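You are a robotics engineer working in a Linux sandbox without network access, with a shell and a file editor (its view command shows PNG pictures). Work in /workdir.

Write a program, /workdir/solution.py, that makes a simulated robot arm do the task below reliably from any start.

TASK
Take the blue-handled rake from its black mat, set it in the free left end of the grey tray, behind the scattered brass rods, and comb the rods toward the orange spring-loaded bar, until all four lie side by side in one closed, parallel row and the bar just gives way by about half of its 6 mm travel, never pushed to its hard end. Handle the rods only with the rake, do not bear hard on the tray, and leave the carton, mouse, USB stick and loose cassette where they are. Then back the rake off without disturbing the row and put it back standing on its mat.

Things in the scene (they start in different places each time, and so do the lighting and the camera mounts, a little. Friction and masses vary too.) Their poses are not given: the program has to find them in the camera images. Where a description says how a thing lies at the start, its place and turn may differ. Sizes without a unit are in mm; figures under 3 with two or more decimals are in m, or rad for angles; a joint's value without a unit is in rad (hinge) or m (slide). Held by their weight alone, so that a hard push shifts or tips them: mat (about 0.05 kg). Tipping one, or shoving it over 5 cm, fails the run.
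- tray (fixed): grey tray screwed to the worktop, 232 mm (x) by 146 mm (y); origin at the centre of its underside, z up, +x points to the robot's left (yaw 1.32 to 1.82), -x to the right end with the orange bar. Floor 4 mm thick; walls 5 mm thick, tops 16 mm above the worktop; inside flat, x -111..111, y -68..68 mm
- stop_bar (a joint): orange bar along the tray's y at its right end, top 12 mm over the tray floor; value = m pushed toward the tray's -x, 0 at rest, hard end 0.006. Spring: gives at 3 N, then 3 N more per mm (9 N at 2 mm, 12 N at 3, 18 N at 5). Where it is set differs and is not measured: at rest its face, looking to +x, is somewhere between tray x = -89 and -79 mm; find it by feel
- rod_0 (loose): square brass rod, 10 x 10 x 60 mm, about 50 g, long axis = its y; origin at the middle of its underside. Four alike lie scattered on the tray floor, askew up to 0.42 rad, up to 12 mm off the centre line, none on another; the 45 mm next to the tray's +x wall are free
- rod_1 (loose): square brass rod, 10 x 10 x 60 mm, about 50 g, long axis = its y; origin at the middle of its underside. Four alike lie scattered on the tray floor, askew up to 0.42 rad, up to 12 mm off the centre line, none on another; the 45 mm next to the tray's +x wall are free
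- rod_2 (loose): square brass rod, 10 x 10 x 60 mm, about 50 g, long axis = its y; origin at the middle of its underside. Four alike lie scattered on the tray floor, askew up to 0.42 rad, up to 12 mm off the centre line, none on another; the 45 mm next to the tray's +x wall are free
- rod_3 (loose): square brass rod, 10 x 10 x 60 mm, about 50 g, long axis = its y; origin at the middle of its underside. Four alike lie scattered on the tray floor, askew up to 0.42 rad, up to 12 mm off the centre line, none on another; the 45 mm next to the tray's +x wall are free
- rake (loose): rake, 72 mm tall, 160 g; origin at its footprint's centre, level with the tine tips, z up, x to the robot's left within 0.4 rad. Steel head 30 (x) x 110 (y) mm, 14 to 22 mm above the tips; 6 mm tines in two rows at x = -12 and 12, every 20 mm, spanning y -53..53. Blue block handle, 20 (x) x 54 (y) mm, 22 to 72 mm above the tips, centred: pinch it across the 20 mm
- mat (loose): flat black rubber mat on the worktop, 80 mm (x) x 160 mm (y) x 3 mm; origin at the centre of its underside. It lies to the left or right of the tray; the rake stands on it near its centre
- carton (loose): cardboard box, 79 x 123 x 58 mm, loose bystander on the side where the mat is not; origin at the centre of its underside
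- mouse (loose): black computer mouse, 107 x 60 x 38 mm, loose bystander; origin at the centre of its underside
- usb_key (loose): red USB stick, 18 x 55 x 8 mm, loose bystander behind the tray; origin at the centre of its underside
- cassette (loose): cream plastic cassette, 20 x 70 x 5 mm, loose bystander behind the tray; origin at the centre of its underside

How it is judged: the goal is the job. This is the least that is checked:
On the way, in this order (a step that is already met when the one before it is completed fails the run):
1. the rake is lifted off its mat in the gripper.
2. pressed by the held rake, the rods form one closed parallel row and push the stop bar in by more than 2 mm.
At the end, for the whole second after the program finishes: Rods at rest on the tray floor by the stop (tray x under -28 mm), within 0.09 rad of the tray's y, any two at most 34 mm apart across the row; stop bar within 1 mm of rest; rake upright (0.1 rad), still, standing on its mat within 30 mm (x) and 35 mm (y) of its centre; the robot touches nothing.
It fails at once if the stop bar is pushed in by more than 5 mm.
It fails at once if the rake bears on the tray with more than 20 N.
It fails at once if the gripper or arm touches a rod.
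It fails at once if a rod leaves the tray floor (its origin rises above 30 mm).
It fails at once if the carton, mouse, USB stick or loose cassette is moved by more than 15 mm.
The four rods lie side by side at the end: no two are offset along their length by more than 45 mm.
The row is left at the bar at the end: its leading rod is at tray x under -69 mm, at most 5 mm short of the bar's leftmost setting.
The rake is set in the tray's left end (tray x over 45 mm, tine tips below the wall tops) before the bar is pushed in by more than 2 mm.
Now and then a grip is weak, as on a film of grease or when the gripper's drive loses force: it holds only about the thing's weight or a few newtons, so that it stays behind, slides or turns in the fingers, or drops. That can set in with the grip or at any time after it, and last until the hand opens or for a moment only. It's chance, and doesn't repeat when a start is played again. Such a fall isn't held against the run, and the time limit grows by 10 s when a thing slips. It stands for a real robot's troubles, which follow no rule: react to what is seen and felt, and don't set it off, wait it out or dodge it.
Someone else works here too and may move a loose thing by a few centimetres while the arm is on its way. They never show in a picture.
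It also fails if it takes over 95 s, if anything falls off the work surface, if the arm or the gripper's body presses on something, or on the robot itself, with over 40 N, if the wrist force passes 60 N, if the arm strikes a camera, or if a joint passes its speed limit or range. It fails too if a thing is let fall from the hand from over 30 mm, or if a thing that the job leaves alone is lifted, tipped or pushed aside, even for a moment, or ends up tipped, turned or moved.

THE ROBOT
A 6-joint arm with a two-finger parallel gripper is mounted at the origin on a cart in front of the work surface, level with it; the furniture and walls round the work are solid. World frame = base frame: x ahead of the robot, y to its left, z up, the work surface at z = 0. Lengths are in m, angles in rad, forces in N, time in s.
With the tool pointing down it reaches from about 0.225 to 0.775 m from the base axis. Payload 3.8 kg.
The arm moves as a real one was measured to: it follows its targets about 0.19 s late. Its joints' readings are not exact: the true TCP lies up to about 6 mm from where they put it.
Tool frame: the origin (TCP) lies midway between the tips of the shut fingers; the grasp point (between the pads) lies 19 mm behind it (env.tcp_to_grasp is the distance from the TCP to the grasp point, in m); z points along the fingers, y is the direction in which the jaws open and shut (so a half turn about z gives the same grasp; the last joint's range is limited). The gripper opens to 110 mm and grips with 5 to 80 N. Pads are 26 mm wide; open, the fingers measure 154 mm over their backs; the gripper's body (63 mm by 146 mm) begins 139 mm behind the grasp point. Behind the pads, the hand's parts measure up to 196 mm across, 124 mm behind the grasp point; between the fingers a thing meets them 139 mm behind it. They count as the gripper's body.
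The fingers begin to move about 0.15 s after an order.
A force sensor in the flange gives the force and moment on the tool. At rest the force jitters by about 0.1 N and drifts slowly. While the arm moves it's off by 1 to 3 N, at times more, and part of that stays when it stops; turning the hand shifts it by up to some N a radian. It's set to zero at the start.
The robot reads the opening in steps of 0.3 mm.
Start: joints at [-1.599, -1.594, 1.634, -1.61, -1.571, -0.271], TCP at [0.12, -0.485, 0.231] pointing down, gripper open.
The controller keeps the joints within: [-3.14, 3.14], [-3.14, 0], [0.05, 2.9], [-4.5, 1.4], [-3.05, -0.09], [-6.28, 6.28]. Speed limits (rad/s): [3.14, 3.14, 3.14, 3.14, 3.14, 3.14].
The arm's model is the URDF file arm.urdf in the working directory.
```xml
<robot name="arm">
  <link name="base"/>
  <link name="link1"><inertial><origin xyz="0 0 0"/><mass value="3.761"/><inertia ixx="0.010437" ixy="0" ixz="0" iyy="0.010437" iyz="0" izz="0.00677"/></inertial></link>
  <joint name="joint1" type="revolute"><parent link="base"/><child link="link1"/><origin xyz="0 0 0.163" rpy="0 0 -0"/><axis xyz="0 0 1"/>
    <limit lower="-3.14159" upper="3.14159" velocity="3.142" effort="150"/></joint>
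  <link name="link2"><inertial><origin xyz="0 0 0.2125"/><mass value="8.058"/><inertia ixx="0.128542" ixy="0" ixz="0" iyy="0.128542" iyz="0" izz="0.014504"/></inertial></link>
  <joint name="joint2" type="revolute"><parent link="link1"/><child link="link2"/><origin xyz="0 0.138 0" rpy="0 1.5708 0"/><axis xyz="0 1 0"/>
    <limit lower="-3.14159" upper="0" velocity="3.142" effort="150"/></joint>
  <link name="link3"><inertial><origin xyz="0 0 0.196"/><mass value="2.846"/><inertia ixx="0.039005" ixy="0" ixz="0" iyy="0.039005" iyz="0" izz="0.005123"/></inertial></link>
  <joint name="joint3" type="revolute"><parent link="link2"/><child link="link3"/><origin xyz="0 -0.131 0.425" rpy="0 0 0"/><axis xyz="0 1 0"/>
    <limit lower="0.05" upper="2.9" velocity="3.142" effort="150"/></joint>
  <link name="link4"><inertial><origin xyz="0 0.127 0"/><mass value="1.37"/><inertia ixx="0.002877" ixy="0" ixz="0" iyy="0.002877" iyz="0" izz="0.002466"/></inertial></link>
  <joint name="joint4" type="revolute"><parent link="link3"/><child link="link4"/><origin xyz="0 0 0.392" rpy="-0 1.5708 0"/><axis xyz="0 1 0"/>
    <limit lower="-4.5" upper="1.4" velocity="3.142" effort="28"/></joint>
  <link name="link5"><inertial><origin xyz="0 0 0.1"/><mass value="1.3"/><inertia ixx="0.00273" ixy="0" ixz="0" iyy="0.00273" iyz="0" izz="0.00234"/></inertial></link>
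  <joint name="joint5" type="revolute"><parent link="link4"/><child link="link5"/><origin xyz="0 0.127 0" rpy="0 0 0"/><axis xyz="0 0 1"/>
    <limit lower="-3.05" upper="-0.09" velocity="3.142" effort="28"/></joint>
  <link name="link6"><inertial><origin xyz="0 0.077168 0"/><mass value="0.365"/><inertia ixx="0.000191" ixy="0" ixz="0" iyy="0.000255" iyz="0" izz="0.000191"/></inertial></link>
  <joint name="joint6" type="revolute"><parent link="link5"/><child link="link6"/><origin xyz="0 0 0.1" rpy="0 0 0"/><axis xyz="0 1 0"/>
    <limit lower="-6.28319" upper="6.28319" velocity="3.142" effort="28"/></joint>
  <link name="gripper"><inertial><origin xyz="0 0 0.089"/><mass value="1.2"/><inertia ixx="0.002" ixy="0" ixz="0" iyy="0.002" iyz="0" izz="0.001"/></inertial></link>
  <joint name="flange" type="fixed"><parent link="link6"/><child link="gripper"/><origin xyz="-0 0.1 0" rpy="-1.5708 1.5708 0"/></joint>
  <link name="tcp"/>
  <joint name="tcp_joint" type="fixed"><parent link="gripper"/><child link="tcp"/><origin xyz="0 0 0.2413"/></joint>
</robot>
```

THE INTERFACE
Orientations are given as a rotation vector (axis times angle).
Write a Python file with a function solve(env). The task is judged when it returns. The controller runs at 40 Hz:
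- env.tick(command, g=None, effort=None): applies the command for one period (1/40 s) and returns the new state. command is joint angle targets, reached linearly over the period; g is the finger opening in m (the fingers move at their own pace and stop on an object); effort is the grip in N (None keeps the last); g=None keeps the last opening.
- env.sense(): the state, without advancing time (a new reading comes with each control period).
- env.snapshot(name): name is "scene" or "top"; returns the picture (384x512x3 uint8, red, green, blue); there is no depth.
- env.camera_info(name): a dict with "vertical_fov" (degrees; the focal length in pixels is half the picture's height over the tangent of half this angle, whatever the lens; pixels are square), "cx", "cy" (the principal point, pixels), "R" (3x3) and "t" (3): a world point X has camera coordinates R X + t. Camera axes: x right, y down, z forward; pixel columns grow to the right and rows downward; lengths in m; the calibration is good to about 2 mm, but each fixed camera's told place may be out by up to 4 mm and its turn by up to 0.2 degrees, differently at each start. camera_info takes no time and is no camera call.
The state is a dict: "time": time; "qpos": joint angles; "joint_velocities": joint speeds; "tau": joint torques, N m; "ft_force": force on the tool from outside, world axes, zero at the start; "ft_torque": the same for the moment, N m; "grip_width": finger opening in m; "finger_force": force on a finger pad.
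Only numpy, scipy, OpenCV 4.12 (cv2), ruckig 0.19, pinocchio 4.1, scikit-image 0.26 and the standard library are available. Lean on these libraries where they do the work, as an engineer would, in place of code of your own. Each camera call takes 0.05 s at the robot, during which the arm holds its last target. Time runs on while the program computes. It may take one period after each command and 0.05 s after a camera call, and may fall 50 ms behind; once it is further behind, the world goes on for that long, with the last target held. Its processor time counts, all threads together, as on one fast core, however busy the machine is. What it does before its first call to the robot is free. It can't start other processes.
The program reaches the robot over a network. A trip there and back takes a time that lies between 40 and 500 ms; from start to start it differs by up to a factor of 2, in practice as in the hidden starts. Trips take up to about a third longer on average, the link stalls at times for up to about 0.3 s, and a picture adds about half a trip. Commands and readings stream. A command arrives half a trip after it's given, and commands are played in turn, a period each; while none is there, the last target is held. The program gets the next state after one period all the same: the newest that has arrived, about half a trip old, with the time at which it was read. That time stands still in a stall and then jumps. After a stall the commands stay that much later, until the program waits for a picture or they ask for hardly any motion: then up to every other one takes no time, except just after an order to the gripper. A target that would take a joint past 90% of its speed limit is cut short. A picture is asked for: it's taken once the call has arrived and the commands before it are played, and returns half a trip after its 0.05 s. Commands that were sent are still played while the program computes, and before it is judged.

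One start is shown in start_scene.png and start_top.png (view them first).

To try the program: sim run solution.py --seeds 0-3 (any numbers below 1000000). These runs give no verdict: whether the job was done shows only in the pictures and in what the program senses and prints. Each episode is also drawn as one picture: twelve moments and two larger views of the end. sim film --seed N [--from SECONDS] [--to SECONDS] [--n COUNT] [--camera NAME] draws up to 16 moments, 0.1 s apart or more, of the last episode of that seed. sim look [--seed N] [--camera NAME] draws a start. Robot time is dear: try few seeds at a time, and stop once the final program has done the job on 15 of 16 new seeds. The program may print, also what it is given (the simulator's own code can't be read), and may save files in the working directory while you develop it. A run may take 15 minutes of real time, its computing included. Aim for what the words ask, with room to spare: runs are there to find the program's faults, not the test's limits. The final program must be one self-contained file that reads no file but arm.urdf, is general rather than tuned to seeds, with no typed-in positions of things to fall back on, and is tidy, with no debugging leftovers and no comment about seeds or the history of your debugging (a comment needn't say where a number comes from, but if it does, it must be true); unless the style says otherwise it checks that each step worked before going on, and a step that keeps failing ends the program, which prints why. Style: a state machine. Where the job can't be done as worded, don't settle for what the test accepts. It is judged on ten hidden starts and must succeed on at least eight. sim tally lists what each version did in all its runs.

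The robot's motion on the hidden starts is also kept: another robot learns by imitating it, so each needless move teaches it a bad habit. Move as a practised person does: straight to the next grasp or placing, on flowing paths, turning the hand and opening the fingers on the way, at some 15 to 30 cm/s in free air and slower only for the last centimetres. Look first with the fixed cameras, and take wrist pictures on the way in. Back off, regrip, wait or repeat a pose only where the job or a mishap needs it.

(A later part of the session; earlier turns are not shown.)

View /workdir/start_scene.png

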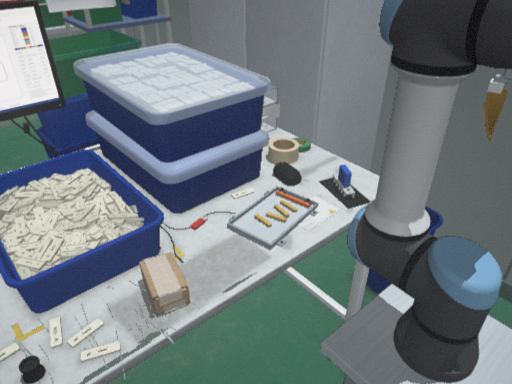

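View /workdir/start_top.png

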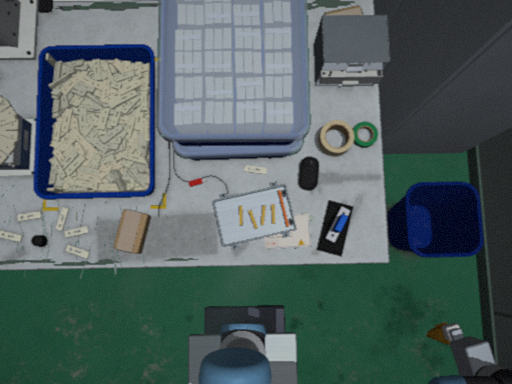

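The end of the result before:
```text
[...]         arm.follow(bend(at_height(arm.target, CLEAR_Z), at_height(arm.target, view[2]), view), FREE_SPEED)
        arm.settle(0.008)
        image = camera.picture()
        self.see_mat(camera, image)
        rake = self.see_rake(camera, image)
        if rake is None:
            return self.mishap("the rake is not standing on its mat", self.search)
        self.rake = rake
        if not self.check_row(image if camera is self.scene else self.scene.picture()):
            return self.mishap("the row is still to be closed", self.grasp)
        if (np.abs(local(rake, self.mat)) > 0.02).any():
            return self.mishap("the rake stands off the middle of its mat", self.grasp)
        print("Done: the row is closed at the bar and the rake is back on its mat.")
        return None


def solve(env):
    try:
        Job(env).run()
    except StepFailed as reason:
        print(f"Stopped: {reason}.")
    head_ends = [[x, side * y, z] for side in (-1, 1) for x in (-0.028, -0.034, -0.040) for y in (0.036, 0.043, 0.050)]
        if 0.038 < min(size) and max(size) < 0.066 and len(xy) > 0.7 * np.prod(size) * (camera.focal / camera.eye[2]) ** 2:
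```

```bash
cd /workdir && wc -l solution.py && sed -n 1,500p solution.py
```

```bash
cd /workdir && sed -n '500,1000p' solution.py
```

```text
997 solution.py
"""Comb four brass rods into a row against a spring-loaded bar, and put the rake back.

The cameras find the tray, the mat and the rake; the wrist sensor finds the bar. The job is a state
machine (class Job): each state checks its own outcome and names the state that follows.

A planar pose is (x, y, yaw). A hand pose is (x, y, z, yaw, lean, pitch) of the TCP: the jaws close
along the yaw direction, lean tips the hand from the vertical toward the opposite direction, and
pitch tips it about the jaws' axis. Lengths are in m, angles in rad, forces in N.
"""
from collections import Counter, deque

import cv2
import numpy as np
import pinocchio as pin
from ruckig import ControlInterface, InputParameter, OutputParameter, Result, Ruckig
from scipy import fft
from scipy.ndimage import label, map_coordinates, median_filter
from scipy.optimize import least_squares

cv2.setNumThreads(1)
DT = 1 / 40

# Sizes of the things.
TRAY_INNER = np.array([0.111, 0.068])
TRAY_OUTER = np.array([0.116, 0.073])
FLOOR_Z, RIM_Z = 0.004, 0.016
MAT_HALF, MAT_Z = np.array([0.040, 0.080]), 0.003
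BAR_DEPTH = 0.006               # how far the orange shows behind the bar's face
BAR_RATE = 3000.0               # N/m
ROD_HALF, ROW_WIDTH = np.array([0.005, 0.030]), 0.040
TINE_ROW, TINE_RADIUS, RAKE_HEIGHT = 0.012, 0.003, 0.072
HANDLE_WIDTH, HANDLE_LENGTH, HANDLE_MIDDLE = 0.020, 0.054, 0.047
RAKE_HALF_WIDTH = TINE_ROW + TINE_RADIUS

# Grip. The light grip carries the rake but lets it slide before it can bear hard on anything.
GRIP_HEIGHT = 0.036             # TCP above the tine tips
OPENING, CAGE_OPENING = 0.056, 0.032
FIRM, LIGHT = 60.0, 5.0

# Heights of the tine tips.
CARRY_Z, HOVER_Z, COMB_Z = 0.074, 0.032, FLOOR_Z + 0.003

# Heights of the TCP: above a standing rake, and far enough above it to leave it in view.
CLEAR_Z, LOOK_Z = 0.092, 0.128

# Getting behind a badly placed rod.
TIGHT_GAP = 0.044               # in a narrower gap only the front row of tines goes in at first
LEAN = 0.55                     # keeps the back row of tines above the tray's wall
CROSSWISE = 0.55                # a rod skewed more than this can catch between the tines
SIDE_PLAY = 0.010               # the rake may be this far off the tray's centre line

# Speeds.
FREE_SPEED, NEAR_SPEED, COMB_SPEED, FEEL_SPEED, CREEP_SPEED = 0.28, 0.15, 0.08, 0.014, 0.001

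# Pressing.
PRESS_FORCE = 12.0              # the bar at half its travel
RUB_FORCE = 5.0                 # the bar barely giving way
CONTACT_FORCE, DRAG_FORCE = 4.0, 6.0    # upward: the tines rest on something; they drag on the floor
ARM_STIFFNESS = 7000.0          # N/m between the commanded and the measured TCP
MOMENT_ARM = 0.36               # measured ratio of wrist moment to force at the tines

MAX_VISITS = 5


class StepFailed(Exception):
    """A step cannot be completed; the message says why."""


# ---------------------------------------------------------------------------------------- geometry

def box(hx, hy, z0, z1):
    return np.array([[x, y, z] for x in (-hx, hx) for y in (-hy, hy) for z in (z0, z1)])


# The handle as the cameras see it, with rounded edges; from above only its lit top shows as blue.
HANDLE = np.vstack([box(0.0095, 0.0235, 0.0225, 0.0685), box(0.0065, 0.0265, 0.0225, 0.0685),
                    box(0.0065, 0.0235, 0.0225, 0.0715)])
HANDLE_TOP = box(0.0095, 0.0265, 0.068, 0.071)


def place(points, pose, z=0.0):
    """World coordinates of points given in the frame of a planar pose (or of an array of poses)."""
    x, y, yaw = np.moveaxis(np.asarray(pose, float)[..., None], -2, 0)
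    px, py, pz = np.atleast_2d(points).T
    c, s = np.cos(yaw), np.sin(yaw)
    return np.stack([x + c * px - s * py, y + s * px + c * py, pz + z + 0 * x], -1)


def local(xy, pose):
    """A world position in the frame of a planar pose."""
    c, s = np.cos(pose[2]), np.sin(pose[2])
    return np.array([[c, s], [-s, c]]) @ (np.asarray(xy)[:2] - pose[:2])


def outline(half, z, n=20):
    """Points along a rectangle's sides, and their outward normals."""
    along = np.linspace(-0.9, 0.9, n)
    normals = np.repeat([[1.0, 0, 0], [-1, 0, 0], [0, 1, 0], [0, -1, 0]], n, axis=0)
    tangents = normals[:, [1, 0, 2]] * np.tile(along, 4)[:, None]
    return (normals + tangents) * [*half, 0] + [0, 0, z], normals


def hull_distance(corners, pixels):
    """Distance of pixels from the convex hull of corners, negative inside."""
    hull = corners[cv2.convexHull(corners.astype(np.float32), returnPoints=False)[:, 0]]
    edges = np.roll(hull, -1, 0) - hull
    normals = edges[:, ::-1] * [1, -1] / np.linalg.norm(edges, axis=1)[:, None]
    return (pixels @ normals.T - (hull * normals).sum(1)).max(-1)


def best_pose(score, pose, span, n=9):
    """Coarse-to-fine grid search for the planar pose with the highest score."""
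    pose, span = np.array(pose, float), np.array(span, float)
    for size in (n, 5, 5, 5, 5):
        grid = np.stack(np.meshgrid(*[np.linspace(-1, 1, size)] * 3), -1).reshape(-1, 3)
        poses = pose + grid * span
        values = score(poses)
        pose, span = poses[values.argmax()], span * 2 / (size - 1)
    return pose, values.max()


def leaned(points, lean):
    """Points of the rake or the hand after leaning it about its origin."""
    c, s = np.cos(lean), np.sin(lean)
    return np.asarray(points) @ np.array([[c, 0, s], [0, 1, 0], [-s, 0, c]])


def planar(hand):
    return hand[[0, 1, 3]]


def at_height(hand, z):
    return np.r_[hand[:2], z, hand[3:]]


def ease(x, start, end):
    """Goes smoothly from 0 to 1 as x goes from start to end."""
    u = np.clip((x - start) / (end - start), 0, 1)
    return u * u * (3 - 2 * u)


def bend(start, corner, end):
    """A smooth turn from start to end that cuts the corner."""
    u = np.linspace(0, 1, 40)[:, None]
    return (1 - u) ** 2 * start + 2 * u * (1 - u) * corner + u ** 2 * end


def arch(start, end):
    """Carrying path. It rises straight until the fingers would be clear of a rake left behind."""
    top, clear = CARRY_Z + GRIP_HEIGHT, RAKE_HEIGHT + 2 * FLOOR_Z
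    up, down = at_height(start, top), at_height(end, top)
    run = (down - up) * min(0.5, 0.07 / max(np.linalg.norm((down - up)[:2]), 1e-6))
    rise = bend(at_height(start, max(start[2], clear)), up, up + run)
    return np.vstack([start, rise, bend(down - run, down, end)])


# ------------------------------------------------------------------------------------------ vision

class Camera:
    def __init__(self, env, name):
        info = env.camera_info(name)
        self.env, self.name = env, name
        self.R = np.array(info["R"])
        self.eye = -self.R.T @ np.array(info["t"])
        self.focal = 192 / np.tan(np.radians(info["vertical_fov"]) / 2)
        self.centre = np.array([info["cx"], info["cy"]])
        self.handle = HANDLE_TOP if name == "top" else HANDLE
        self.other_blue = np.zeros((384, 512), bool)
        self.mat_shade = None

    def picture(self):
        return np.ascontiguousarray(self.env.snapshot(self.name))

    def project(self, points):
        p = (points - self.eye) @ self.R.T
        return self.focal * p[..., :2] / p[..., 2:] + self.centre

    def on_plane(self, pixels, z):
        uv = (np.asarray(pixels, float) - self.centre) / self.focal
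        rays = np.concatenate([uv, np.ones_like(uv[..., :1])], -1) @ self.R
        return self.eye + rays * (z - self.eye[2]) / rays[..., 2:]

    def sample(self, image, points):
        uv = self.project(points)
        return map_coordinates(image, [uv[..., 1], uv[..., 0]], order=1, mode="nearest")

    def mask(self, points, margin):
        """The pixels covered by the convex hull of points, widened by margin pixels."""
        hull = cv2.convexHull(np.round(self.project(points)).astype(np.int32))
        mask = cv2.fillConvexPoly(np.zeros((384, 512), np.uint8), hull, 1)
        return cv2.dilate(mask, np.ones((2 * margin + 1,) * 2, np.uint8)) > 0


def brightness(image):
    return cv2.GaussianBlur(cv2.cvtColor(image, cv2.COLOR_RGB2GRAY).astype(np.float32), (0, 0), 0.7)


def blueness(image):
    r, g, b = cv2.split(image.astype(np.float32))
    return cv2.GaussianBlur(b - np.maximum(r, g), (0, 0), 0.5)


def warmth(image):
    return cv2.GaussianBlur(image[..., 0].astype(np.float32) - image[..., 2], (0, 0), 0.5)


def spot_tray(camera, image):
    """Rough tray pose, from matching its rim against the thin dark lines in a plan view."""
    cell, half = 0.004, 35
    lines = cv2.morphologyEx(brightness(image), cv2.MORPH_BLACKHAT, np.ones((7, 7), np.uint8))
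    grid = np.stack(np.meshgrid(np.arange(0.15, 0.85, cell), np.arange(-0.55, 0.55, cell),
                                [RIM_Z / 2], indexing="ij"), -1)[:, :, 0]
    plan = camera.sample(cv2.GaussianBlur(np.sqrt(lines), (0, 0), 1.0), grid)
    rim, _ = outline((TRAY_INNER + TRAY_OUTER) / 2, 0.0, 60)
    matches = []
    for yaw in np.arange(1.28, 1.87, 0.04):
        template = np.zeros((2 * half + 1,) * 2, np.float32)
        template[tuple(np.round(place(rim, [0, 0, yaw])[:, :2] / cell).astype(int).T + half)] = 1
        match = cv2.matchTemplate(plan, cv2.GaussianBlur(template, (0, 0), 1.0), cv2.TM_CCOEFF_NORMED)
        i, j = np.unravel_index(match.argmax(), match.shape)
        matches.append((match[i, j], *grid[i + half, j + half, :2], yaw))
    quality, *pose = max(matches)
    return np.array(pose) if quality > 0.3 else None


def fit_tray(camera, image, guess):
    """Tray pose from the foot and the crest of those dark wall faces that look toward the camera."""
    outer, normals = outline(TRAY_OUTER, 0.0)
    inner, _ = outline(TRAY_INNER, FLOOR_Z)
    facing = (normals * ([*local(camera.eye, guess), 0] - outer)).sum(1, keepdims=True) > 0
    foot, outward = np.where(facing, outer, inner), np.where(facing, normals, -normals)
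    edges = np.vstack([foot, foot * [1, 1, 0] + [0, 0, RIM_Z]])
    step = 0.002 * np.vstack([outward, -outward])
    grey = brightness(image)

    def score(poses):
        beside, wall = (camera.sample(grey, place(edges + s, poses)) for s in (step, -step))
        return np.tanh((beside - wall) / 60).mean(-1)

    return best_pose(score, guess, [0.008, 0.008, 0.04])[0]


def fit_mat(camera, image, guess, span):
    """Mat pose from its outline, or None if too little of that shows."""
    edges, normals = outline(MAT_HALF, MAT_Z / 2, 10)
    grey = brightness(image)
    if camera.mat_shade is None:
        camera.mat_shade = np.percentile(camera.sample(grey, place(0.8 * edges, guess)), 30)
    lit = cv2.GaussianBlur(np.clip((grey - camera.mat_shade - 10) / 90, 0, 1), (0, 0), 0.7)

    def score(poses):
        outside, inside = (camera.sample(lit, place(edges + s * normals, poses)) for s in (0.004, -0.004))
        return np.maximum(outside - inside, 0).mean(-1)

    pose, quality = best_pose(score, guess, span, 13)
    return pose if quality > 0.3 else None


def blue_patches(camera, image, z):
    """The small blue patches in a picture from above, each as its points on the plane at height z."""
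    count, labels, stats, _ = cv2.connectedComponentsWithStats((blueness(image) > 45).astype(np.uint8))
    return [camera.on_plane(np.argwhere(labels == patch)[:, ::-1], z)[:, :2]
            for patch in range(1, count) if 60 < stats[patch, cv2.CC_STAT_AREA] < 500]


def spot_handle(camera, image):
    """Rough pose of the standing rake, from the blue patch that has the size of its handle's top."""
    found = []
    for xy in blue_patches(camera, image, RAKE_HEIGHT):
        spread, axes = np.linalg.eigh(np.cov(xy.T))
        width, length = np.sqrt(12 * spread)
        if 0.012 < width < 0.036 and 0.042 < length < 0.068:
            error = abs(width - HANDLE_WIDTH) + abs(length - HANDLE_LENGTH)
            found.append((error, *xy.mean(0), np.arctan2(axes[1, 0], axes[0, 0]) % np.pi))
    return np.array(min(found)[1:]) if found else None


def spot_fallen_rake(camera, image, earlier):
    """Planar pose of a lying rake's handle, with x pointing from the head to the handle's top, or None.

    The handle's side is nearly square; the head is on the side where fine detail is new since earlier.
    """
    z = RAKE_HALF_WIDTH + HANDLE_WIDTH / 2
    detail = [cv2.GaussianBlur(np.abs(cv2.Laplacian(brightness(i), -1)), (0, 0), 1.5) for i in (image, earlier)]
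    head_ends = [[x, side * y, z] for side in (-1, 1) for x in (-0.028, -0.034, -0.040) for y in (0.036, 0.043, 0.050)]
    found = []
    for xy in blue_patches(camera, image, z):
        _, size, angle = cv2.minAreaRect(np.float32(xy))
        if 0.038 < min(size) and max(size) < 0.066 and len(xy) > 0.7 * np.prod(size) * (camera.focal / camera.eye[2]) ** 2:
            for turn in range(4):
                pose = [*xy.mean(0), np.radians(angle + 90 * turn)]
                new = camera.sample(detail[0] - detail[1], place(head_ends, pose))
                found.append((new.reshape(2, -1).mean(1).min(), *pose))
    return np.array(max(found)[1:]) if found else None


class HandleView:
    """The blue in a picture around an expected rake pose, for fitting the handle's silhouette."""

    def __init__(self, camera, image, shape, pose, reach, hidden=False):
        self.camera, self.shape = camera, shape
        blue = blueness(image)
        if camera.name == "top":
            seen = (blue / np.clip(cv2.dilate(blue, np.ones((5, 5))), 55, None) - 0.2) / 0.7
        else:
            # The edge lies halfway between the handle's blue and whatever colour is beside it.
            high = np.minimum(cv2.dilate(blue, np.ones((5, 5))), 60)
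            low = np.minimum(cv2.erode(blue, np.ones((5, 5))), 0)
            seen = np.where(high > 22, ((blue - low) / np.maximum(high - low, 1) - 0.15) / 0.7, 0)
        self.window = camera.mask(place(np.vstack([shape + c for c in box(reach, reach, 0, 0)]), pose), 3)
        usable = self.window & ~camera.other_blue & ~np.asarray(hidden)
        self.evidence = np.where(usable, np.clip(seen, 0, 1) - 0.5, 0).astype(np.float32)

    def corners(self, pose):
        return self.camera.project(place(self.shape, pose))

    def shifted(self, pose):
        """The pose, moved in the plane so that the silhouette covers the most blue."""
        corners = self.corners(pose)
        middle = np.round(corners.mean(0))
        half = int(np.abs(corners - middle).max()) + 1
        offsets = np.mgrid[-half:half + 1, -half:half + 1][::-1].transpose(1, 2, 0)
        template = (hull_distance(corners, middle + offsets) < 0).astype(np.float32)
        x, y, w, h = cv2.boundingRect(self.window.astype(np.uint8))
        cover = cv2.filter2D(self.evidence[y:y + h, x:x + w], -1, template, borderType=cv2.BORDER_CONSTANT)
        peak = np.array(cv2.minMaxLoc(cover)[3]) + [x, y]
        there, here = self.camera.on_plane([peak, middle], self.shape[:, 2].mean())
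        return pose + [*(there - here)[:2], 0]

    def fit(self, pose, turn=True):
        """The best planar pose, and the share of the silhouette that disagrees with it."""
        pose = self.shifted(pose)
        near = self.camera.mask(place(self.shape, pose), 4) & (self.evidence != 0)
        pixels, seen = np.argwhere(near)[:, ::-1], self.evidence[near] + 0.5
        if seen.sum() < 40:
            return pose, np.inf
        axes = np.diag([0.002, 0.002, 0.1])[:3 if turn else 2]

        def residual(step):
            return np.clip(0.5 - hull_distance(self.corners(pose + step @ axes), pixels) / 2, 0, 1) - seen

        result = least_squares(residual, np.zeros(len(axes)), xtol=1e-2, ftol=1e-3, max_nfev=12)
        return pose + result.x @ axes, 2 * result.cost / seen.sum()


def fit_standing_rake(camera, image, guess, z, reach):
    """Planar pose of the rake standing at height z within reach of guess; None if it is not there."""
    view = HandleView(camera, image, camera.handle + [0, 0, z], guess, reach)
    pose, misfit = view.fit(guess)
    if misfit > 0.1:
        tries = [view.fit(pose + [0, 0, turn]) for turn in (-0.4, 0.4)]
        pose, misfit = min([(pose, misfit), *tries], key=lambda fit: fit[1])
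    return pose if misfit < 0.25 else None


def fit_held_rake(camera, image, hand):
    """Planar pose of the hand, judged from the rake that it holds; None if the rake does not show."""
    pose = planar(hand)
    side = np.sign(local(camera.eye, pose)[0])
    near_finger = np.vstack([box(0.006, 0.018, -0.006, 0.06) + [side * 0.014, 0, 0],
                             box(0.025, 0.018, 0.06, 0.08) + [side * 0.035, 0, 0]])
    hidden = camera.mask(place(leaned(near_finger, hand[4]), pose, hand[2]), 1) & (warmth(image) > -10)
    shape = leaned(HANDLE - [0, 0, GRIP_HEIGHT], hand[4]) + [0, 0, hand[2]]
    seen, misfit = HandleView(camera, image, shape, pose, 0.03, hidden).fit(pose, turn=False)
    return seen if misfit < 0.4 else None


class TrayView:
    """The orange bar and the brass rods in the tray's frame, seen by a camera on the tray's left."""

    CELL = 0.0015

    def __init__(self, camera, image, tray, hidden=False):
        self.xs, self.ys = ((np.arange(n) - (n - 1) / 2) * self.CELL for n in (144, 90))
        cells = np.stack(np.meshgrid(self.xs, self.ys, [0.0], indexing="ij"), -1).reshape(-1, 3)
        warm = warmth(image)
        warm -= np.percentile(camera.sample(warm, place(cells[::7], tray, FLOOR_Z)), 30)
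        warm = np.where(hidden, np.float32(0), warm)
        self.at_floor, self.at_middle, self.at_rim = (
            camera.sample(warm, place(cells, tray, z)).reshape(len(self.xs), -1)
            for z in (FLOOR_Z, FLOOR_Z + ROD_HALF[0], RIM_Z))

    def columns(self, mask, length):
        xs = self.xs[mask.sum(1) * self.CELL >= length]
        if not len(xs):
            raise StepFailed("the bar and the rods cannot be seen in the tray")
        return xs

    def bar_face(self):
        return self.columns(self.at_rim > 50, 0.05).min() + BAR_DEPTH

    def brass_edge(self):
        """Tray x of the leftmost brass."""
        return self.columns(self.at_floor > 28, 0.005).max()

    def row_is_closed(self, bar_face):
        """Whether the brass reaches no further than four rods do, and ends in a side parallel to the bar."""
        edge = self.brass_edge()
        depth = np.clip(self.at_floor[self.xs > edge - 0.009] / 28 - 0.5, 0, 1).sum(0) * self.CELL
        depth = median_filter(depth, 5)
        runs, _ = label(depth > depth.max() - 0.0035)
        straight = np.bincount(runs)[1:].max() * self.CELL
        return edge - bar_face < ROW_WIDTH + 0.0065 and straight > 1.4 * ROD_HALF[1]

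    def rods(self, bar_face):
        """The four rods as rows of (x, y, skew), found one after the other with a turning template."""
        brass = np.float32(np.clip(self.at_middle / 50, 0, 1) * (self.xs > bar_face + 0.004)[:, None])
        ridges = brass - 0.5 * cv2.GaussianBlur(brass, (0, 0), 4)
        dx, dy = np.meshgrid(*[fft.fftfreq(n, 1 / n) * self.CELL for n in brass.shape], indexing="ij")
        skews = np.arange(-np.pi / 2, np.pi / 2, np.pi / 32)
        c, s = np.cos(skews)[:, None, None], np.sin(skews)[:, None, None]
        outside = np.maximum(np.abs(c * dx + s * dy) - ROD_HALF[0], np.abs(c * dy - s * dx) - ROD_HALF[1])
        spectra = fft.rfft2(np.float32(np.clip(0.5 - outside / self.CELL, 0, 1)))
        found = []
        for _ in range(4):
            cover = fft.irfft2(spectra * fft.rfft2(ridges), ridges.shape)
            k, i, j = np.unravel_index(cover.argmax(), cover.shape)
            found.append([self.xs[i], self.ys[j], skews[k]])
            ridges[np.roll(outside[k], (i, j), (0, 1)) < 0.001] = 0
        return np.array(found)


# --------------------------------------------------------------------------------------------- arm

class Arm:
    """Streams hand poses to the robot and keeps its newest readings."""

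    def __init__(self, env):
        self.env = env
        self.model = pin.buildModelFromUrdf("arm.urdf")
        self.data = self.model.createData()
        self.tcp = self.model.getFrameId("tcp")
        self.state = env.sense()
        self.joints = np.array(self.state["qpos"])
        self.target = np.r_[self.pose, 0.0, 0.0]
        self.speed = 0.0
        self.effort = self.wanted_effort = FIRM
        self.gripping = self.faltered = False       # the grip is firm; it has been weak since it was taken
        self.history = deque([self.state], maxlen=80)

    @property
    def pose(self):
        return self.pose_in(self.state)

    def pose_in(self, state):
        """The measured x, y, z and yaw of the TCP."""
        pin.framesForwardKinematics(self.model, self.data, np.array(state["qpos"]))
        frame = self.data.oMf[self.tcp]
        return np.array([*frame.translation, np.arctan2(frame.rotation[1, 1], frame.rotation[0, 1])])

    def solve_joints(self, pose):
        rotation = pin.rpy.rpyToMatrix(-pose[5], -pose[4], pose[3]) @ [[0, 1, 0], [1, 0, 0], [0, 0, -1]]
        joints = self.joints
        for _ in range(50):
            pin.framesForwardKinematics(self.model, self.data, joints)
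            frame = self.data.oMf[self.tcp]
            error = np.r_[pose[:3] - frame.translation, pin.log3(rotation @ frame.rotation.T)]
            if np.abs(error).max() < 1e-6:
                return joints
            jacobian = pin.computeFrameJacobian(self.model, self.data, joints, self.tcp, pin.LOCAL_WORLD_ALIGNED)
            step = np.linalg.solve(jacobian, error)
            joints = joints + step / max(1.0, np.abs(step).max() / 0.3)
        raise StepFailed(f"the hand cannot reach {np.round(pose, 3)}")

    def hides(self, pose, camera, xy):
        """Whether, with the hand at pose, the upper arm is near the camera's line of sight to xy."""
        pin.forwardKinematics(self.model, self.data, self.solve_joints(pose))
        shoulder = self.data.oMi[2]
        across = np.cross(shoulder.rotation[:, 2], np.array([*xy[:2], RAKE_HEIGHT / 2]) - camera.eye)
        return abs((shoulder.translation - camera.eye) @ across) < 0.078 * np.linalg.norm(across)

    def tick(self, pose=None, opening=None, effort=None):
        if pose is not None:
            self.joints, self.target = self.solve_joints(pose), np.array(pose)
        # A grip is eased off in steps: let go at once, the fingers spring back and lose the handle.
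        self.wanted_effort = effort or self.wanted_effort
        self.effort = max(self.wanted_effort, 0.7 * self.effort)
        self.state = self.env.tick(self.joints, opening, self.effort)
        self.history.append(self.state)
        self.gripping = self.effort == FIRM and opening is None and (self.gripping or self.firm())
        self.faltered |= self.gripping and self.weak()

    def follow(self, path, speed, end_speed=0.0, accel=0.7, abort=None, opening=None, effort=None):
        """Run along a path from the present target. Brakes and returns False once abort() holds."""
        path = np.vstack([self.target, path])
        lengths = np.linalg.norm(np.diff(path, axis=0) * [1, 1, 1, 0.12, 0.22, 0.3], axis=1)
        distance = np.r_[0, np.cumsum(lengths)]
        timing, goal, now = Ruckig(1, DT), InputParameter(1), OutputParameter(1)
        goal.current_position, goal.current_velocity = [0.0], [self.speed]
        goal.target_position, goal.target_velocity = [distance[-1]], [end_speed]
        goal.max_velocity, goal.max_acceleration, goal.max_jerk = [speed], [accel], [8.0]
        aborted, result = False, Result.Working
        while result == Result.Working:
            if not aborted and abort is not None and abort():
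                aborted = True
                goal.control_interface = ControlInterface.Velocity
                goal.target_velocity, goal.max_acceleration, goal.max_jerk = [0.0], [1.5], [20.0]
            result = timing.update(goal, now)
            now.pass_to_input(goal)
            self.tick([np.interp(now.new_position[0], distance, axis) for axis in path.T], opening, effort)
```

```text
            self.tick([np.interp(now.new_position[0], distance, axis) for axis in path.T], opening, effort)
            opening = effort = None
        self.speed = 0.0 if aborted else end_speed
        return not aborted

    def hold(self, seconds):
        for _ in range(round(seconds / DT)):
            self.tick()

    def wait_for(self, condition, timeout):
        """Hold still until condition() holds; returns whether it did."""
        for _ in range(round(timeout / DT)):
            if condition():
                return True
            self.tick()
        return condition()

    def settle(self, tolerance=0.001):
        return self.wait_for(lambda: np.linalg.norm(self.pose[:3] - self.target[:3]) < tolerance, 1.2)

    def recent(self, key, count):
        return np.array([state[key] for state in list(self.history)[-count:]])

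    def push_force(self, yaw, count):
        """Force on the tines along yaw in the last readings: the mean of what force and moment say."""
        c, s = np.cos(yaw), np.sin(yaw)
        moment = self.recent("ft_torque", count) @ [s, -c, 0]
        return (self.recent("ft_force", count) @ [c, s, 0] + moment / MOMENT_ARM) / 2

    def close(self, width=HANDLE_WIDTH):
        """Close gently, then squeeze. Returns whether something of that width is firmly held."""
        for opening in np.arange(self.state["grip_width"], width - 0.008, -0.12 * DT):
            self.tick(opening=opening, effort=FIRM)
        self.faltered = False
        self.squeeze()
        return self.firm() and abs(self.state["grip_width"] - width) < 0.005

    def squeeze(self):
        self.tick(opening=0.0, effort=FIRM)
        self.wait_for(lambda: self.empty() or self.firm(), 1.0)

    def open(self, opening):
        self.tick(opening=opening)
        if not self.wait_for(lambda: self.state["grip_width"] > opening - 0.006, 2.0):
            raise StepFailed("the fingers do not open")

    def empty(self):
        return self.state["grip_width"] < 0.012

    def firm(self):
        return self.recent("finger_force", 3).min() > 0.8 * FIRM

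    def weak(self):
        return self.recent("finger_force", 2).max() < 0.7 * FIRM


# --------------------------------------------------------------------------------------------- job

class Job:
    """The state machine. Each state is a method that returns the next state, or None at the end."""

    def __init__(self, env):
        self.arm = Arm(env)
        self.scene, self.top = Camera(env, "scene"), Camera(env, "top")
        self.tray = self.mat = self.rake = None     # planar poses
        self.first_top = None                       # the picture from above at the start
        self.bar_face = self.brass_edge = None      # tray x
        self.rods = None                            # rows of (x, y, skew) in the tray
        self.hand_error = np.zeros(2)               # where the held rake is seen, less where the joints put it
        self.hanging_force = 0.0                    # vertical force reading with the rake hanging free
        self.lane = 0.0                             # tray y along which the rake combs
        self.slipped = False                        # the rake may have shifted in the fingers
        self.wary = False                           # the rods may not lie as they were last seen
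        self.awkward = False                        # the rods may jam before the row is closed
        self.row_done = False
        self.after_regrip = None

    def run(self):
        visits, state = Counter(), self.survey
        while state is not None:
            visits[state.__name__] += 1
            if visits[state.__name__] > MAX_VISITS:
                raise StepFailed(f"step '{state.__name__}' was tried {MAX_VISITS} times without success")
            state = state()

    def report(self, what):
        print(f"{self.arm.state['time']:.1f} s: {what}")

    def mishap(self, what, state):
        self.report(what)
        return state

    def regrip_then(self, why, state):
        self.after_regrip = state
        return self.mishap(why, self.regrip)

    # Hand poses.

    def hand_for(self, pose, tips_z, lean=0.0):
        """The hand pose for a rake at a planar pose and height, leaned about its front row of tines."""
        tcp = leaned([TINE_ROW, 0, GRIP_HEIGHT], lean) + [-TINE_ROW, 0, TINE_RADIUS * np.sin(lean)]
        return np.r_[place(tcp, pose, tips_z)[0] - [*self.hand_error, 0], pose[2], lean, 0.0]

    def in_tray(self, x, y, tips_z=COMB_Z, lean=0.0):
        return self.hand_for(np.r_[place([x, y, 0], self.tray)[0, :2], self.tray[2]], tips_z, lean)

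    def in_lane(self, x, tips_z=COMB_Z):
        return self.in_tray(x, self.lane, tips_z)

    def tray_xy(self, hand):
        return local(hand[:2] + self.hand_error, self.tray)

    def ground_z(self, pose):
        if (np.abs(local(pose, self.tray)) < TRAY_OUTER).all():
            return FLOOR_Z
        return MAT_Z if (np.abs(local(pose, self.mat)) < MAT_HALF).all() else 0.0

    def viewpoint(self, pose):
        """A hand pose just short of a standing rake, and the camera that sees the rake from there."""
        above = at_height(self.hand_for(pose, 0.0), LOOK_Z)
        if self.arm.hides(above, self.scene, pose):
            return above + [-0.08, -0.04, 0.01, 0, 0, 0], self.top
        return above, self.scene

    def sidestep(self):
        """How far along tray y the rake should swing the leftmost rod's near end, if it lies crosswise."""
        _, y, skew = max(self.rods, key=lambda rod: rod[0] + ROD_HALF[1] * abs(np.sin(rod[2])))
        if abs(skew) < CROSSWISE:
            return 0.0
        side = -np.sign(skew)
        to_centre = ROD_HALF[1] * (1 - np.cos(skew)) - side * (y - np.median(self.rods[:, 1]))
        to_turn = 0.03 * (abs(skew) - CROSSWISE)
        return side * min(max(to_centre, to_turn), 2 * SIDE_PLAY)

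    def entry(self):
        """Tray x, y and lean at which the rake goes in: in the middle of the gap behind the rods."""
        middle, y = (self.brass_edge + TRAY_INNER[0]) / 2, -self.sidestep() / 2
        if TRAY_INNER[0] - self.brass_edge < TIGHT_GAP or self.wary:
            return np.clip(middle + 0.001, 0.093, 0.102) + TINE_ROW, y, LEAN
        return max(middle - 0.001, 0.072), y, 0.0

    # Looks.

    def see_rake(self, camera, image):
        guess = spot_handle(camera, image) if camera is self.top else self.rake
        if guess is None:
            return None
        reach = 0.01 if camera is self.top else 0.06
        return fit_standing_rake(camera, image, guess, self.ground_z(guess), reach)

    def see_mat(self, camera, image):
        mat = fit_mat(camera, image, self.mat, [0.048, 0.048, 0.3])
        if mat is not None:
            self.mat = mat

    def see_tray(self, image):
        """The inside of the tray in a scene picture, less what the fingers cover."""
        hand = self.arm.target
        fingers = np.vstack([box(0.04, 0.025, -0.01, 0.0), box(0.09, 0.025, 0.07, 0.13)])
        return TrayView(self.scene, image, self.tray, self.scene.mask(place(fingers, planar(hand), hand[2]), 2))

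    def note_rods(self, inside):
        self.brass_edge, self.rods = inside.brass_edge(), inside.rods(self.bar_face)
        self.awkward |= np.abs(self.rods[:, 2]).max() > CROSSWISE

    def check_row(self, image):
        """Whether the row has been pressed and is seen closed; if not, prepare to comb it again."""
        inside = self.see_tray(image)
        if self.row_done and inside.row_is_closed(self.bar_face):
            return True
        self.awkward |= self.row_done
        self.row_done = self.wary = False
        self.note_rods(inside)
        return False

    # The states.

    def survey(self):
        """Find everything with both cameras, and shift their told places until they agree."""
        scene, top = self.scene.picture(), self.top.picture()
        tray, rake = spot_tray(self.scene, scene), spot_handle(self.top, top)
        if tray is None or rake is None:
            return self.mishap("the tray or the rake was not found", self.survey)
        mat = fit_mat(self.top, top, rake, [0.024, 0.024, 0.48])
        if mat is None:
            return self.mishap("the mat was not found", self.survey)
        mat_in_scene = fit_mat(self.scene, scene, mat, [0.018, 0.018, 0.03])
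        shift = np.zeros(3) if mat_in_scene is None else (mat_in_scene - mat) * [0.5, 0.5, 0]
        self.tray, self.mat = fit_tray(self.scene, scene, tray) - shift, mat + shift
        self.scene.eye -= shift
        self.top.eye += shift
        self.rake = self.see_rake(self.top, top)
        if self.rake is None:
            return self.mishap("the rake could not be measured", self.survey)
        self.first_top = top
        self.scene.other_blue = (blueness(scene) > 15) & ~self.scene.mask(place(HANDLE, self.rake, MAT_Z), 3)
        inside = TrayView(self.scene, scene, self.tray)
        self.bar_face = inside.bar_face()
        self.note_rods(inside)
        return self.approach

    def approach(self):
        """Go to the rake, and look again from close by in case something has been moved."""
        view, camera = self.viewpoint(self.rake)
        corner = at_height(view, (self.arm.target[2] + view[2]) / 2 + 0.02)
        self.arm.follow(bend(self.arm.target, corner, view), FREE_SPEED, opening=OPENING)
        image = camera.picture()
        rake = self.see_rake(camera, image)
        if rake is None:
            return self.mishap("the rake is not where it was", self.search)
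        if np.linalg.norm((rake - self.rake)[:2]) > 0.01:
            self.report("the rake has been moved")
            self.see_mat(camera, image)
        self.rake = rake
        if camera is self.scene:
            inside = self.see_tray(image)
            if inside.brass_edge() > self.brass_edge + 0.004:
                self.note_rods(inside)
        return self.grasp

    def search(self):
        """Draw the open hand back out of the top camera's way and find the rake wherever it is."""
        arm = self.arm
        up = at_height(arm.target, max(arm.target[2], LOOK_Z))
        back = np.array([max(self.rake[0] - 0.14, 0.28), up[1], LOOK_Z + 0.02, up[3], 0.0, 0.0])
        clear = at_height(arm.target, max(arm.target[2], CLEAR_Z))
        arm.follow(bend(clear, up, back), FREE_SPEED, opening=OPENING, effort=FIRM)
        arm.settle(0.004)
        image = self.top.picture()
        self.see_mat(self.top, image)
        standing = self.see_rake(self.top, image)
        self.rake = spot_fallen_rake(self.top, image, self.first_top) if standing is None else standing
        if self.rake is None:
            raise StepFailed("the rake is nowhere to be seen")
        if self.ground_z(self.rake) == FLOOR_Z:
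            self.wary = self.awkward = not self.row_done
        return self.stand_up if standing is None else self.grasp

    def come_down(self, grip, opening):
        """Move over a gripping pose and straight down to it."""
        arm = self.arm
        path = [*bend(arm.target, at_height(grip, arm.target[2]), at_height(grip, CLEAR_Z)), grip]
        far = np.linalg.norm((grip - arm.target)[:2]) > 0.05
        arm.follow(path, FREE_SPEED if far else NEAR_SPEED, accel=0.5, opening=opening)

    def grasp(self):
        """Take the standing rake by its handle; a little higher up if it may be standing on rods."""
        arm = self.arm
        self.slipped = self.wary and self.ground_z(self.rake) == FLOOR_Z
        self.come_down(self.hand_for(self.rake, self.ground_z(self.rake) + 0.006 * self.slipped), OPENING)
        if arm.close():
            return self.onward()
        if arm.empty():
            return self.mishap("the fingers closed on nothing", self.search)
        return self.regrip_then("the grip is not firm", self.onward())

    def stand_up(self):
        """Take the lying rake by the ends of its handle, turn it upright and stand it on its mat."""
        arm, inset = self.arm, 0.004
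        yaw = (self.rake[2] + np.pi) % np.pi - np.pi / 2
        pitch = np.pi / 4 * np.sign(np.sin(self.rake[2] - yaw))
        ground = self.ground_z(self.rake)
        height = RAKE_HALF_WIDTH + (ground + 0.006 if ground == FLOOR_Z else ground)
        tcp = place([-inset, 0, height], self.rake)[0] - [*self.hand_error, 0]
        self.come_down(np.r_[tcp, yaw, 0.0, pitch], HANDLE_LENGTH + 0.028)
        if not arm.close(HANDLE_LENGTH):
            return self.mishap("the lying rake was not gripped", self.search)
        upright = np.r_[self.mat[:2] - self.hand_error, MAT_Z + HANDLE_MIDDLE - inset,
                        self.mat[2] - np.pi / 2, 0.0, -pitch]
        arm.follow(arch(arm.target, upright + [0, 0, 0.025, 0, 0, 0]), FREE_SPEED, abort=arm.empty)
        arm.settle(0.004)
        self.lower(upright)
        if arm.empty():
            return self.mishap("the rake slipped out of the fingers", self.search)
        arm.open(HANDLE_LENGTH + 0.022)
        return self.inspect

    def regrip(self):
        """Stand the rake between the fingers on what is just below it, and grip it afresh."""
        arm = self.arm
        arm.speed = 0.0
        standing = at_height(arm.target, self.ground_z(arm.target) + GRIP_HEIGHT)
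        if arm.target[2] - standing[2] > 0.005:
            self.lower(standing)
        arm.open(CAGE_OPENING)
        arm.follow(standing, COMB_SPEED)
        self.slipped = False
        if arm.close():
            return self.after_regrip
        return self.mishap("the grip is not firm", self.search if arm.empty() else self.regrip)

    def onward(self):
        return self.carry_to_mat if self.row_done else self.carry_to_tray

    def carry(self, goal):
        """Carry the rake to a hand pose. Returns None on arrival, or else the state that must follow."""
        arm = self.arm

        def trouble():
            return arm.empty() or (arm.weak() and arm.target[2] < GRIP_HEIGHT + 0.015)

        arrived = arm.follow(arch(arm.target, goal), FREE_SPEED, abort=trouble)
        self.rake = planar(arm.pose)
        if not arrived:
            arm.settle()
        if arm.empty():
            return self.mishap("the rake slipped out of the fingers", self.search)
        return None if arrived else self.regrip_then("the grip went weak", self.onward())

    def carry_to_tray(self):
        """Bring the rake over the tray's free end, and see where it really hangs."""
        arm = self.arm
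        x, y, lean = self.entry()
        if recovery := self.carry(self.in_tray(x, y, HOVER_Z, lean)):
            return recovery
        arm.settle(0.004)
        seen = fit_held_rake(self.scene, self.scene.picture(), arm.target)
        if seen is None:
            self.slipped = True
            return self.set_in
        # A rake that has slid down appears nearer the camera, which shows as a shift along the handle.
        hand = planar(arm.target)
        offset, sight = local(seen, hand), local(self.scene.eye, hand)
        self.slipped |= arm.faltered or abs(offset[1]) > 0.009
        if self.slipped:
            offset -= sight * offset[1] / sight[1]
        self.hand_error = place([*np.clip(offset, -0.012, 0.012), 0], [0, 0, hand[2]])[0, :2]
        return self.set_in

    def lower(self, goal):
        """Lower the rake in a light grip. Returns how far above the goal it came to bear, or None."""
        arm = self.arm
        arm.tick()
        self.hanging_force = np.median(arm.recent("ft_force", 4)[:, 2])
        start, above = arm.state["time"], at_height(goal, arm.target[2])
        if not arm.empty():
            arm.follow([*bend(arm.target, above, (above + goal) / 2), goal], COMB_SPEED, accel=0.3,
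                       abort=arm.empty, effort=LIGHT)
            arm.settle()
        if not self.bears(CONTACT_FORCE):
            return None
        first = next(state for state in arm.history
                     if state["time"] >= start and state["ft_force"][2] > self.hanging_force + CONTACT_FORCE)
        return arm.pose_in(first)[2] - goal[2]

    def bears(self, force):
        """Whether something pushes the rake up by more than force."""
        return self.arm.recent("ft_force", 3)[:, 2].min() > self.hanging_force + force

    def set_in(self):
        """Lower the tines to just above the tray floor, behind the rods."""
        arm = self.arm
        x, y, lean = self.entry()
        contact = self.lower(self.in_tray(x, y, COMB_Z, lean))
        if arm.empty():
            return self.mishap("the rake slipped out of the fingers", self.search)
        if contact is not None and contact > 0.005 and not self.slipped:
            self.slipped = self.wary = self.awkward = True
            arm.follow(at_height(arm.target, arm.target[2] + 0.004), COMB_SPEED)
            arm.squeeze()
            return self.mishap("the tines came down on something", self.carry_to_tray)
        self.lane = np.clip(-y, -0.7 * SIDE_PLAY, 0.7 * SIDE_PLAY)
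        if lean or y:
            self.scoop(x, y, lean)
        if self.slipped or self.bears(CONTACT_FORCE):
            return self.regrip_then("the rake has shifted in the fingers", self.comb)
        arm.tick(effort=FIRM)
        return self.comb

    def scoop(self, x, y, lean):
        """Nudge a badly placed rod on: step sideways as its end is met, and straighten up clear of the wall."""
        meet = min(x, self.brass_edge + RAKE_HALF_WIDTH)
        turned, level_from = meet - 0.002 - 2 * abs(y), min(x, 0.092)
        xs = np.linspace(x, min(turned, level_from - 0.030) if lean else turned, 60)
        ys = y * (1 - 2 * np.clip((meet - xs) / (meet - turned), 0, 1))
        leans = lean * (1 - ease(xs, level_from, level_from - 0.030))
        path = [self.in_tray(*xy, COMB_Z, tilt) for *xy, tilt in zip(xs, ys, leans)]
        self.arm.follow(path, NEAR_SPEED, 0.0 if self.slipped else 0.03, accel=0.2)

    def comb(self):
        """Sweep the rods up to just short of where they can first bear on the bar."""
        arm, yaw = self.arm, self.tray[2]
        x, y = self.tray_xy(arm.target)
        margin = 0.005 + 2 * (ROD_HALF[1] - ROD_HALF[0]) * self.awkward
        near = min(self.bar_face + ROW_WIDTH + RAKE_HALF_WIDTH + margin, x - 0.004)
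        free = np.median(arm.push_force(yaw, 4))

        def resisted():
            return arm.push_force(yaw, 3).min() - free > 5.0 or self.bears(DRAG_FORCE)

        if arm.follow([self.in_tray(x - 0.002, y), self.in_lane(near)], COMB_SPEED, FEEL_SPEED,
                      accel=0.25, abort=resisted):
            return self.press
        arm.follow(self.in_lane(self.tray_xy(arm.pose)[0] + 0.008), COMB_SPEED, accel=1.5)
        arm.settle()
        arm.hold(0.5)
        self.awkward = True
        return self.mishap("the rake met resistance early", self.press)

    def push_until(self, goal, free):
        """Push along the lane until the force is goal above free. Returns None, or the state that must follow.

        The target never leads the measured position by more than the spring and the arm take up at
        the pressing force, so late readings slow the push down but cannot make it overshoot.
        """
        arm = self.arm
        limit = self.bar_face + ROW_WIDTH + RAKE_HALF_WIDTH - 0.016
        x, read_at = self.tray_xy(arm.target)[0], None
        arm.speed = 0.0
        while (force := arm.push_force(self.tray[2], 2).mean() - free) < goal - 0.4:
            if arm.faltered or arm.weak() or self.bears(DRAG_FORCE):
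                self.ease_off(0.012)
                return self.regrip_then("the grip gave way", self.comb)
            if x < limit:
                self.slipped = True
                return self.mishap("the bar was not felt where it should be", self.withdraw)
            allowed = self.tray_xy(arm.pose)[0] - (PRESS_FORCE - force) / BAR_RATE - PRESS_FORCE / ARM_STIFFNESS
            if arm.state["time"] != read_at:
                allowed = min(allowed, x - CREEP_SPEED * DT)
            x, read_at = np.clip(allowed, x - FEEL_SPEED * DT, x), arm.state["time"]
            arm.tick(self.in_lane(x))
        return None

    def press(self):
        """Feel for the bar, close the row against it and push it in to half its travel."""
        arm = self.arm
        free = np.median(arm.push_force(self.tray[2], 20))
        if self.awkward:
            # Rubbing sideways under a light load frees rods that friction has locked askew.
            if recovery := self.push_until(RUB_FORCE, free):
                return recovery
            x = self.tray_xy(arm.pose)[0] - RUB_FORCE / ARM_STIFFNESS
            arm.follow([self.in_lane(x), self.in_tray(x, self.lane - np.copysign(0.007, self.lane))], 0.025)
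            arm.follow(self.in_lane(x), 0.025)
        if recovery := self.push_until(PRESS_FORCE, free):
            return recovery
        self.row_done = True
        if arm.hides(self.hand_for(self.mat, HOVER_Z), self.scene, self.mat):
            self.see_mat(self.top, self.top.picture())
        else:
            arm.hold(0.15)
        return self.withdraw

    def ease_off(self, distance, end_speed=0.0):
        """Let the bar back slowly, so that it does not fling the rods."""
        self.arm.follow(self.in_lane(self.tray_xy(self.arm.target)[0] + distance), 0.02, end_speed, accel=0.2)

    def withdraw(self):
        """Back the rake off the row and curve up out of the tray."""
        self.ease_off(0.008, 0.02)
        x = self.tray_xy(self.arm.target)[0] + 0.010
        turn = bend(self.arm.target, self.in_lane(x), self.in_lane(x, COMB_Z + 0.012))
        self.arm.follow(turn, COMB_SPEED, COMB_SPEED, accel=0.4)
        return self.carry_to_mat

    def carry_to_mat(self):
        """Bring the rake over its mat, and from there check both the row and the mat."""
        if recovery := self.carry(self.hand_for(self.mat, HOVER_Z)):
            return recovery
        image = self.scene.picture()
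        if not self.arm.hides(self.arm.target, self.scene, self.mat):
            self.see_mat(self.scene, image)
        return self.put_down if self.check_row(image) else self.mishap("the row is not closed", self.carry_to_tray)

    def put_down(self):
        """Stand the rake on its mat and let go."""
        self.lower(self.hand_for(self.mat, MAT_Z))
        if self.arm.empty():
            return self.mishap("the rake slipped out of the fingers", self.search)
        self.arm.open(OPENING - 0.01)
        return self.inspect

    def inspect(self):
        """Lift the open hand off the rake on its mat, and check the rake and the row."""
        arm = self.arm
        self.rake = self.mat
        view, camera = self.viewpoint(self.rake)
        arm.follow(bend(at_height(arm.target, CLEAR_Z), at_height(arm.target, view[2]), view), FREE_SPEED)
        arm.settle(0.008)
        image = camera.picture()
        self.see_mat(camera, image)
        rake = self.see_rake(camera, image)
        if rake is None:
            return self.mishap("the rake is not standing on its mat", self.search)
        self.rake = rake
        if not self.check_row(image if camera is self.scene else self.scene.picture()):
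            return self.mishap("the row is still to be closed", self.grasp)
        if (np.abs(local(rake, self.mat)) > 0.02).any():
            return self.mishap("the rake stands off the middle of its mat", self.grasp)
        print("Done: the row is closed at the bar and the rake is back on its mat.")
        return None


def solve(env):
    try:
        Job(env).run()
    except StepFailed as reason:
        print(f"Stopped: {reason}.")
```

```bash
cd /workdir && cp solution.py before_tidy.py && cat > tidy.py <<'EOF'
import re
s = open('solution.py').read()
def rep(a, b):
    global s
    assert s.count(a) == 1, (s.count(a), a)
    s = s.replace(a, b)
rep("""    head_ends = [[x, side * y, z] for side in (-1, 1) for x in (-0.028, -0.034, -0.040) for y in (0.036, 0.043, 0.050)]
""", """    head_ends = [[x, side * y, z]
                 for side in (-1, 1) for x in (-0.028, -0.034, -0.040) for y in (0.036, 0.043, 0.050)]
    pixel_area = (camera.eye[2] / camera.focal) ** 2
""")
rep("len(xy) > 0.7 * np.prod(size) * (camera.focal / camera.eye[2]) ** 2:", "len(xy) * pixel_area > 0.7 * np.prod(size):")
rep("""        first = next(state for state in arm.history
                     if state["time"] >= start and state["ft_force"][2] > self.hanging_force + CONTACT_FORCE)
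        return arm.pose_in(first)[2] - goal[2]
""", """        touching = (state for state in arm.history
                    if state["time"] >= start and state["ft_force"][2] > self.hanging_force + CONTACT_FORCE)
        return arm.pose_in(next(touching, arm.state))[2] - goal[2]
""")
# move helpers out of the states section
def cut(name):
    global s
    j = s.index('class Job:')
    m = re.search(r'    def %s\(.*?\n\n(?=    def |    # |\ndef )' % name, s[j:], re.S)
    text = m.group(0)
    s = s[:j + m.start()] + s[j + m.end():]
    return text
helpers = [cut(n) for n in ('come_down', 'carry', 'lower', 'bears', 'scoop', 'push_until', 'ease_off')]
onward = cut('onward')
rep("    # Hand poses.\n", onward + "    # Hand poses.\n")
rep("    # The states.\n", "    # Moves that the states share.\n\n" + ''.join(helpers) + "    # The states.\n")
rep("    # Moves that the states share.", "    # Moves.")
# the recovery states go after the main sequence
rec = [cut(n) for n in ('search', 'stand_up', 'regrip')]
rep("    # The states.\n", "    # The states of the job, in their order.\n")
rep("""        return None


def solve(env):""", """        return None

    # The states that recover from a mishap.

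""" + ''.join(rec) + "\ndef solve(env):")
open('solution.py', 'w').write(s)
EOF
python3 tidy.py && python3 -c "import ast;ast.parse(open('/workdir/solution.py').read())" && grep -n "    def \|    # [A-Z].*\.$" solution.py | sed -n '/__init__(self, env)/,$p' | tail -48; awk 'length>120{print FILENAME": "FNR}' solution.py; tail -25 solution.py; diff <(sort before_tidy.py) <(sort solution.py)
```

```text
579:    def run(self):
587:    def report(self, what):
590:    def mishap(self, what, state):
594:    def regrip_then(self, why, state):
598:    def onward(self):
601:    # Hand poses.
603:    def hand_for(self, pose, tips_z, lean=0.0):
608:    def in_tray(self, x, y, tips_z=COMB_Z, lean=0.0):
611:    def in_lane(self, x, tips_z=COMB_Z):
614:    def tray_xy(self, hand):
617:    def ground_z(self, pose):
622:    def viewpoint(self, pose):
629:    def sidestep(self):
639:    def entry(self):
646:    # Looks.
648:    def see_rake(self, camera, image):
655:    def see_mat(self, camera, image):
660:    def see_tray(self, image):
666:    def note_rods(self, inside):
670:    def check_row(self, image):
680:    # Moves.
682:    def come_down(self, grip, opening):
689:    def carry(self, goal):
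693:        def trouble():
704:    def lower(self, goal):
720:    def bears(self, force):
724:    def scoop(self, x, y, lean):
734:    def push_until(self, goal, free):
758:    def ease_off(self, distance, end_speed=0.0):
762:    # The states of the job, in their order.
764:    def survey(self):
788:    def approach(self):
807:    def grasp(self):
818:    def carry_to_tray(self):
829:        # A rake that has slid down appears nearer the camera, which shows as a shift along the handle.
838:    def set_in(self):
858:    def comb(self):
866:        def resisted():
878:    def press(self):
883:            # Rubbing sideways under a light load frees rods that friction has locked askew.
898:    def withdraw(self):
906:    def carry_to_mat(self):
915:    def put_down(self):
923:    def inspect(self):
943:    # The states that recover from a mishap.
945:    def search(self):
963:    def stand_up(self):
984:    def regrip(self):
        if arm.empty():
            return self.mishap("the rake slipped out of the fingers", self.search)
        arm.open(HANDLE_LENGTH + 0.022)
        return self.inspect

    def regrip(self):
        """Stand the rake between the fingers on what is just below it, and grip it afresh."""
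        arm = self.arm
        arm.speed = 0.0
        standing = at_height(arm.target, self.ground_z(arm.target) + GRIP_HEIGHT)
        if arm.target[2] - standing[2] > 0.005:
            self.lower(standing)
        arm.open(CAGE_OPENING)
        arm.follow(standing, COMB_SPEED)
        self.slipped = False
        if arm.close():
            return self.after_regrip
        return self.mishap("the grip is not firm", self.search if arm.empty() else self.regrip)


def solve(env):
    try:
        Job(env).run()
    except StepFailed as reason:
        print(f"Stopped: {reason}.")
167a168,169
> 
> 
173d174
<                      if state["time"] >= start and state["ft_force"][2] > self.hanging_force + CONTACT_FORCE)
174a176,177
>                     if state["time"] >= start and state["ft_force"][2] > self.hanging_force + CONTACT_FORCE)
>                  for side in (-1, 1) for x in (-0.028, -0.034, -0.040) for y in (0.036, 0.043, 0.050)]
399d401
<         first = next(state for state in arm.history
424c426
<         if 0.038 < min(size) and max(size) < 0.066 and len(xy) > 0.7 * np.prod(size) * (camera.focal / camera.eye[2]) ** 2:
---
>         if 0.038 < min(size) and max(size) < 0.066 and len(xy) * pixel_area > 0.7 * np.prod(size):
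529c531
<         return arm.pose_in(first)[2] - goal[2]
---
>         return arm.pose_in(next(touching, arm.state))[2] - goal[2]
693a696
>         touching = (state for state in arm.history
749c752,754
<     # The states.
---
>     # Moves.
>     # The states of the job, in their order.
>     # The states that recover from a mishap.
851c856
<     head_ends = [[x, side * y, z] for side in (-1, 1) for x in (-0.028, -0.034, -0.040) for y in (0.036, 0.043, 0.050)]
---
>     head_ends = [[x, side * y, z]
863a869
>     pixel_area = (camera.eye[2] / camera.focal) ** 2
```

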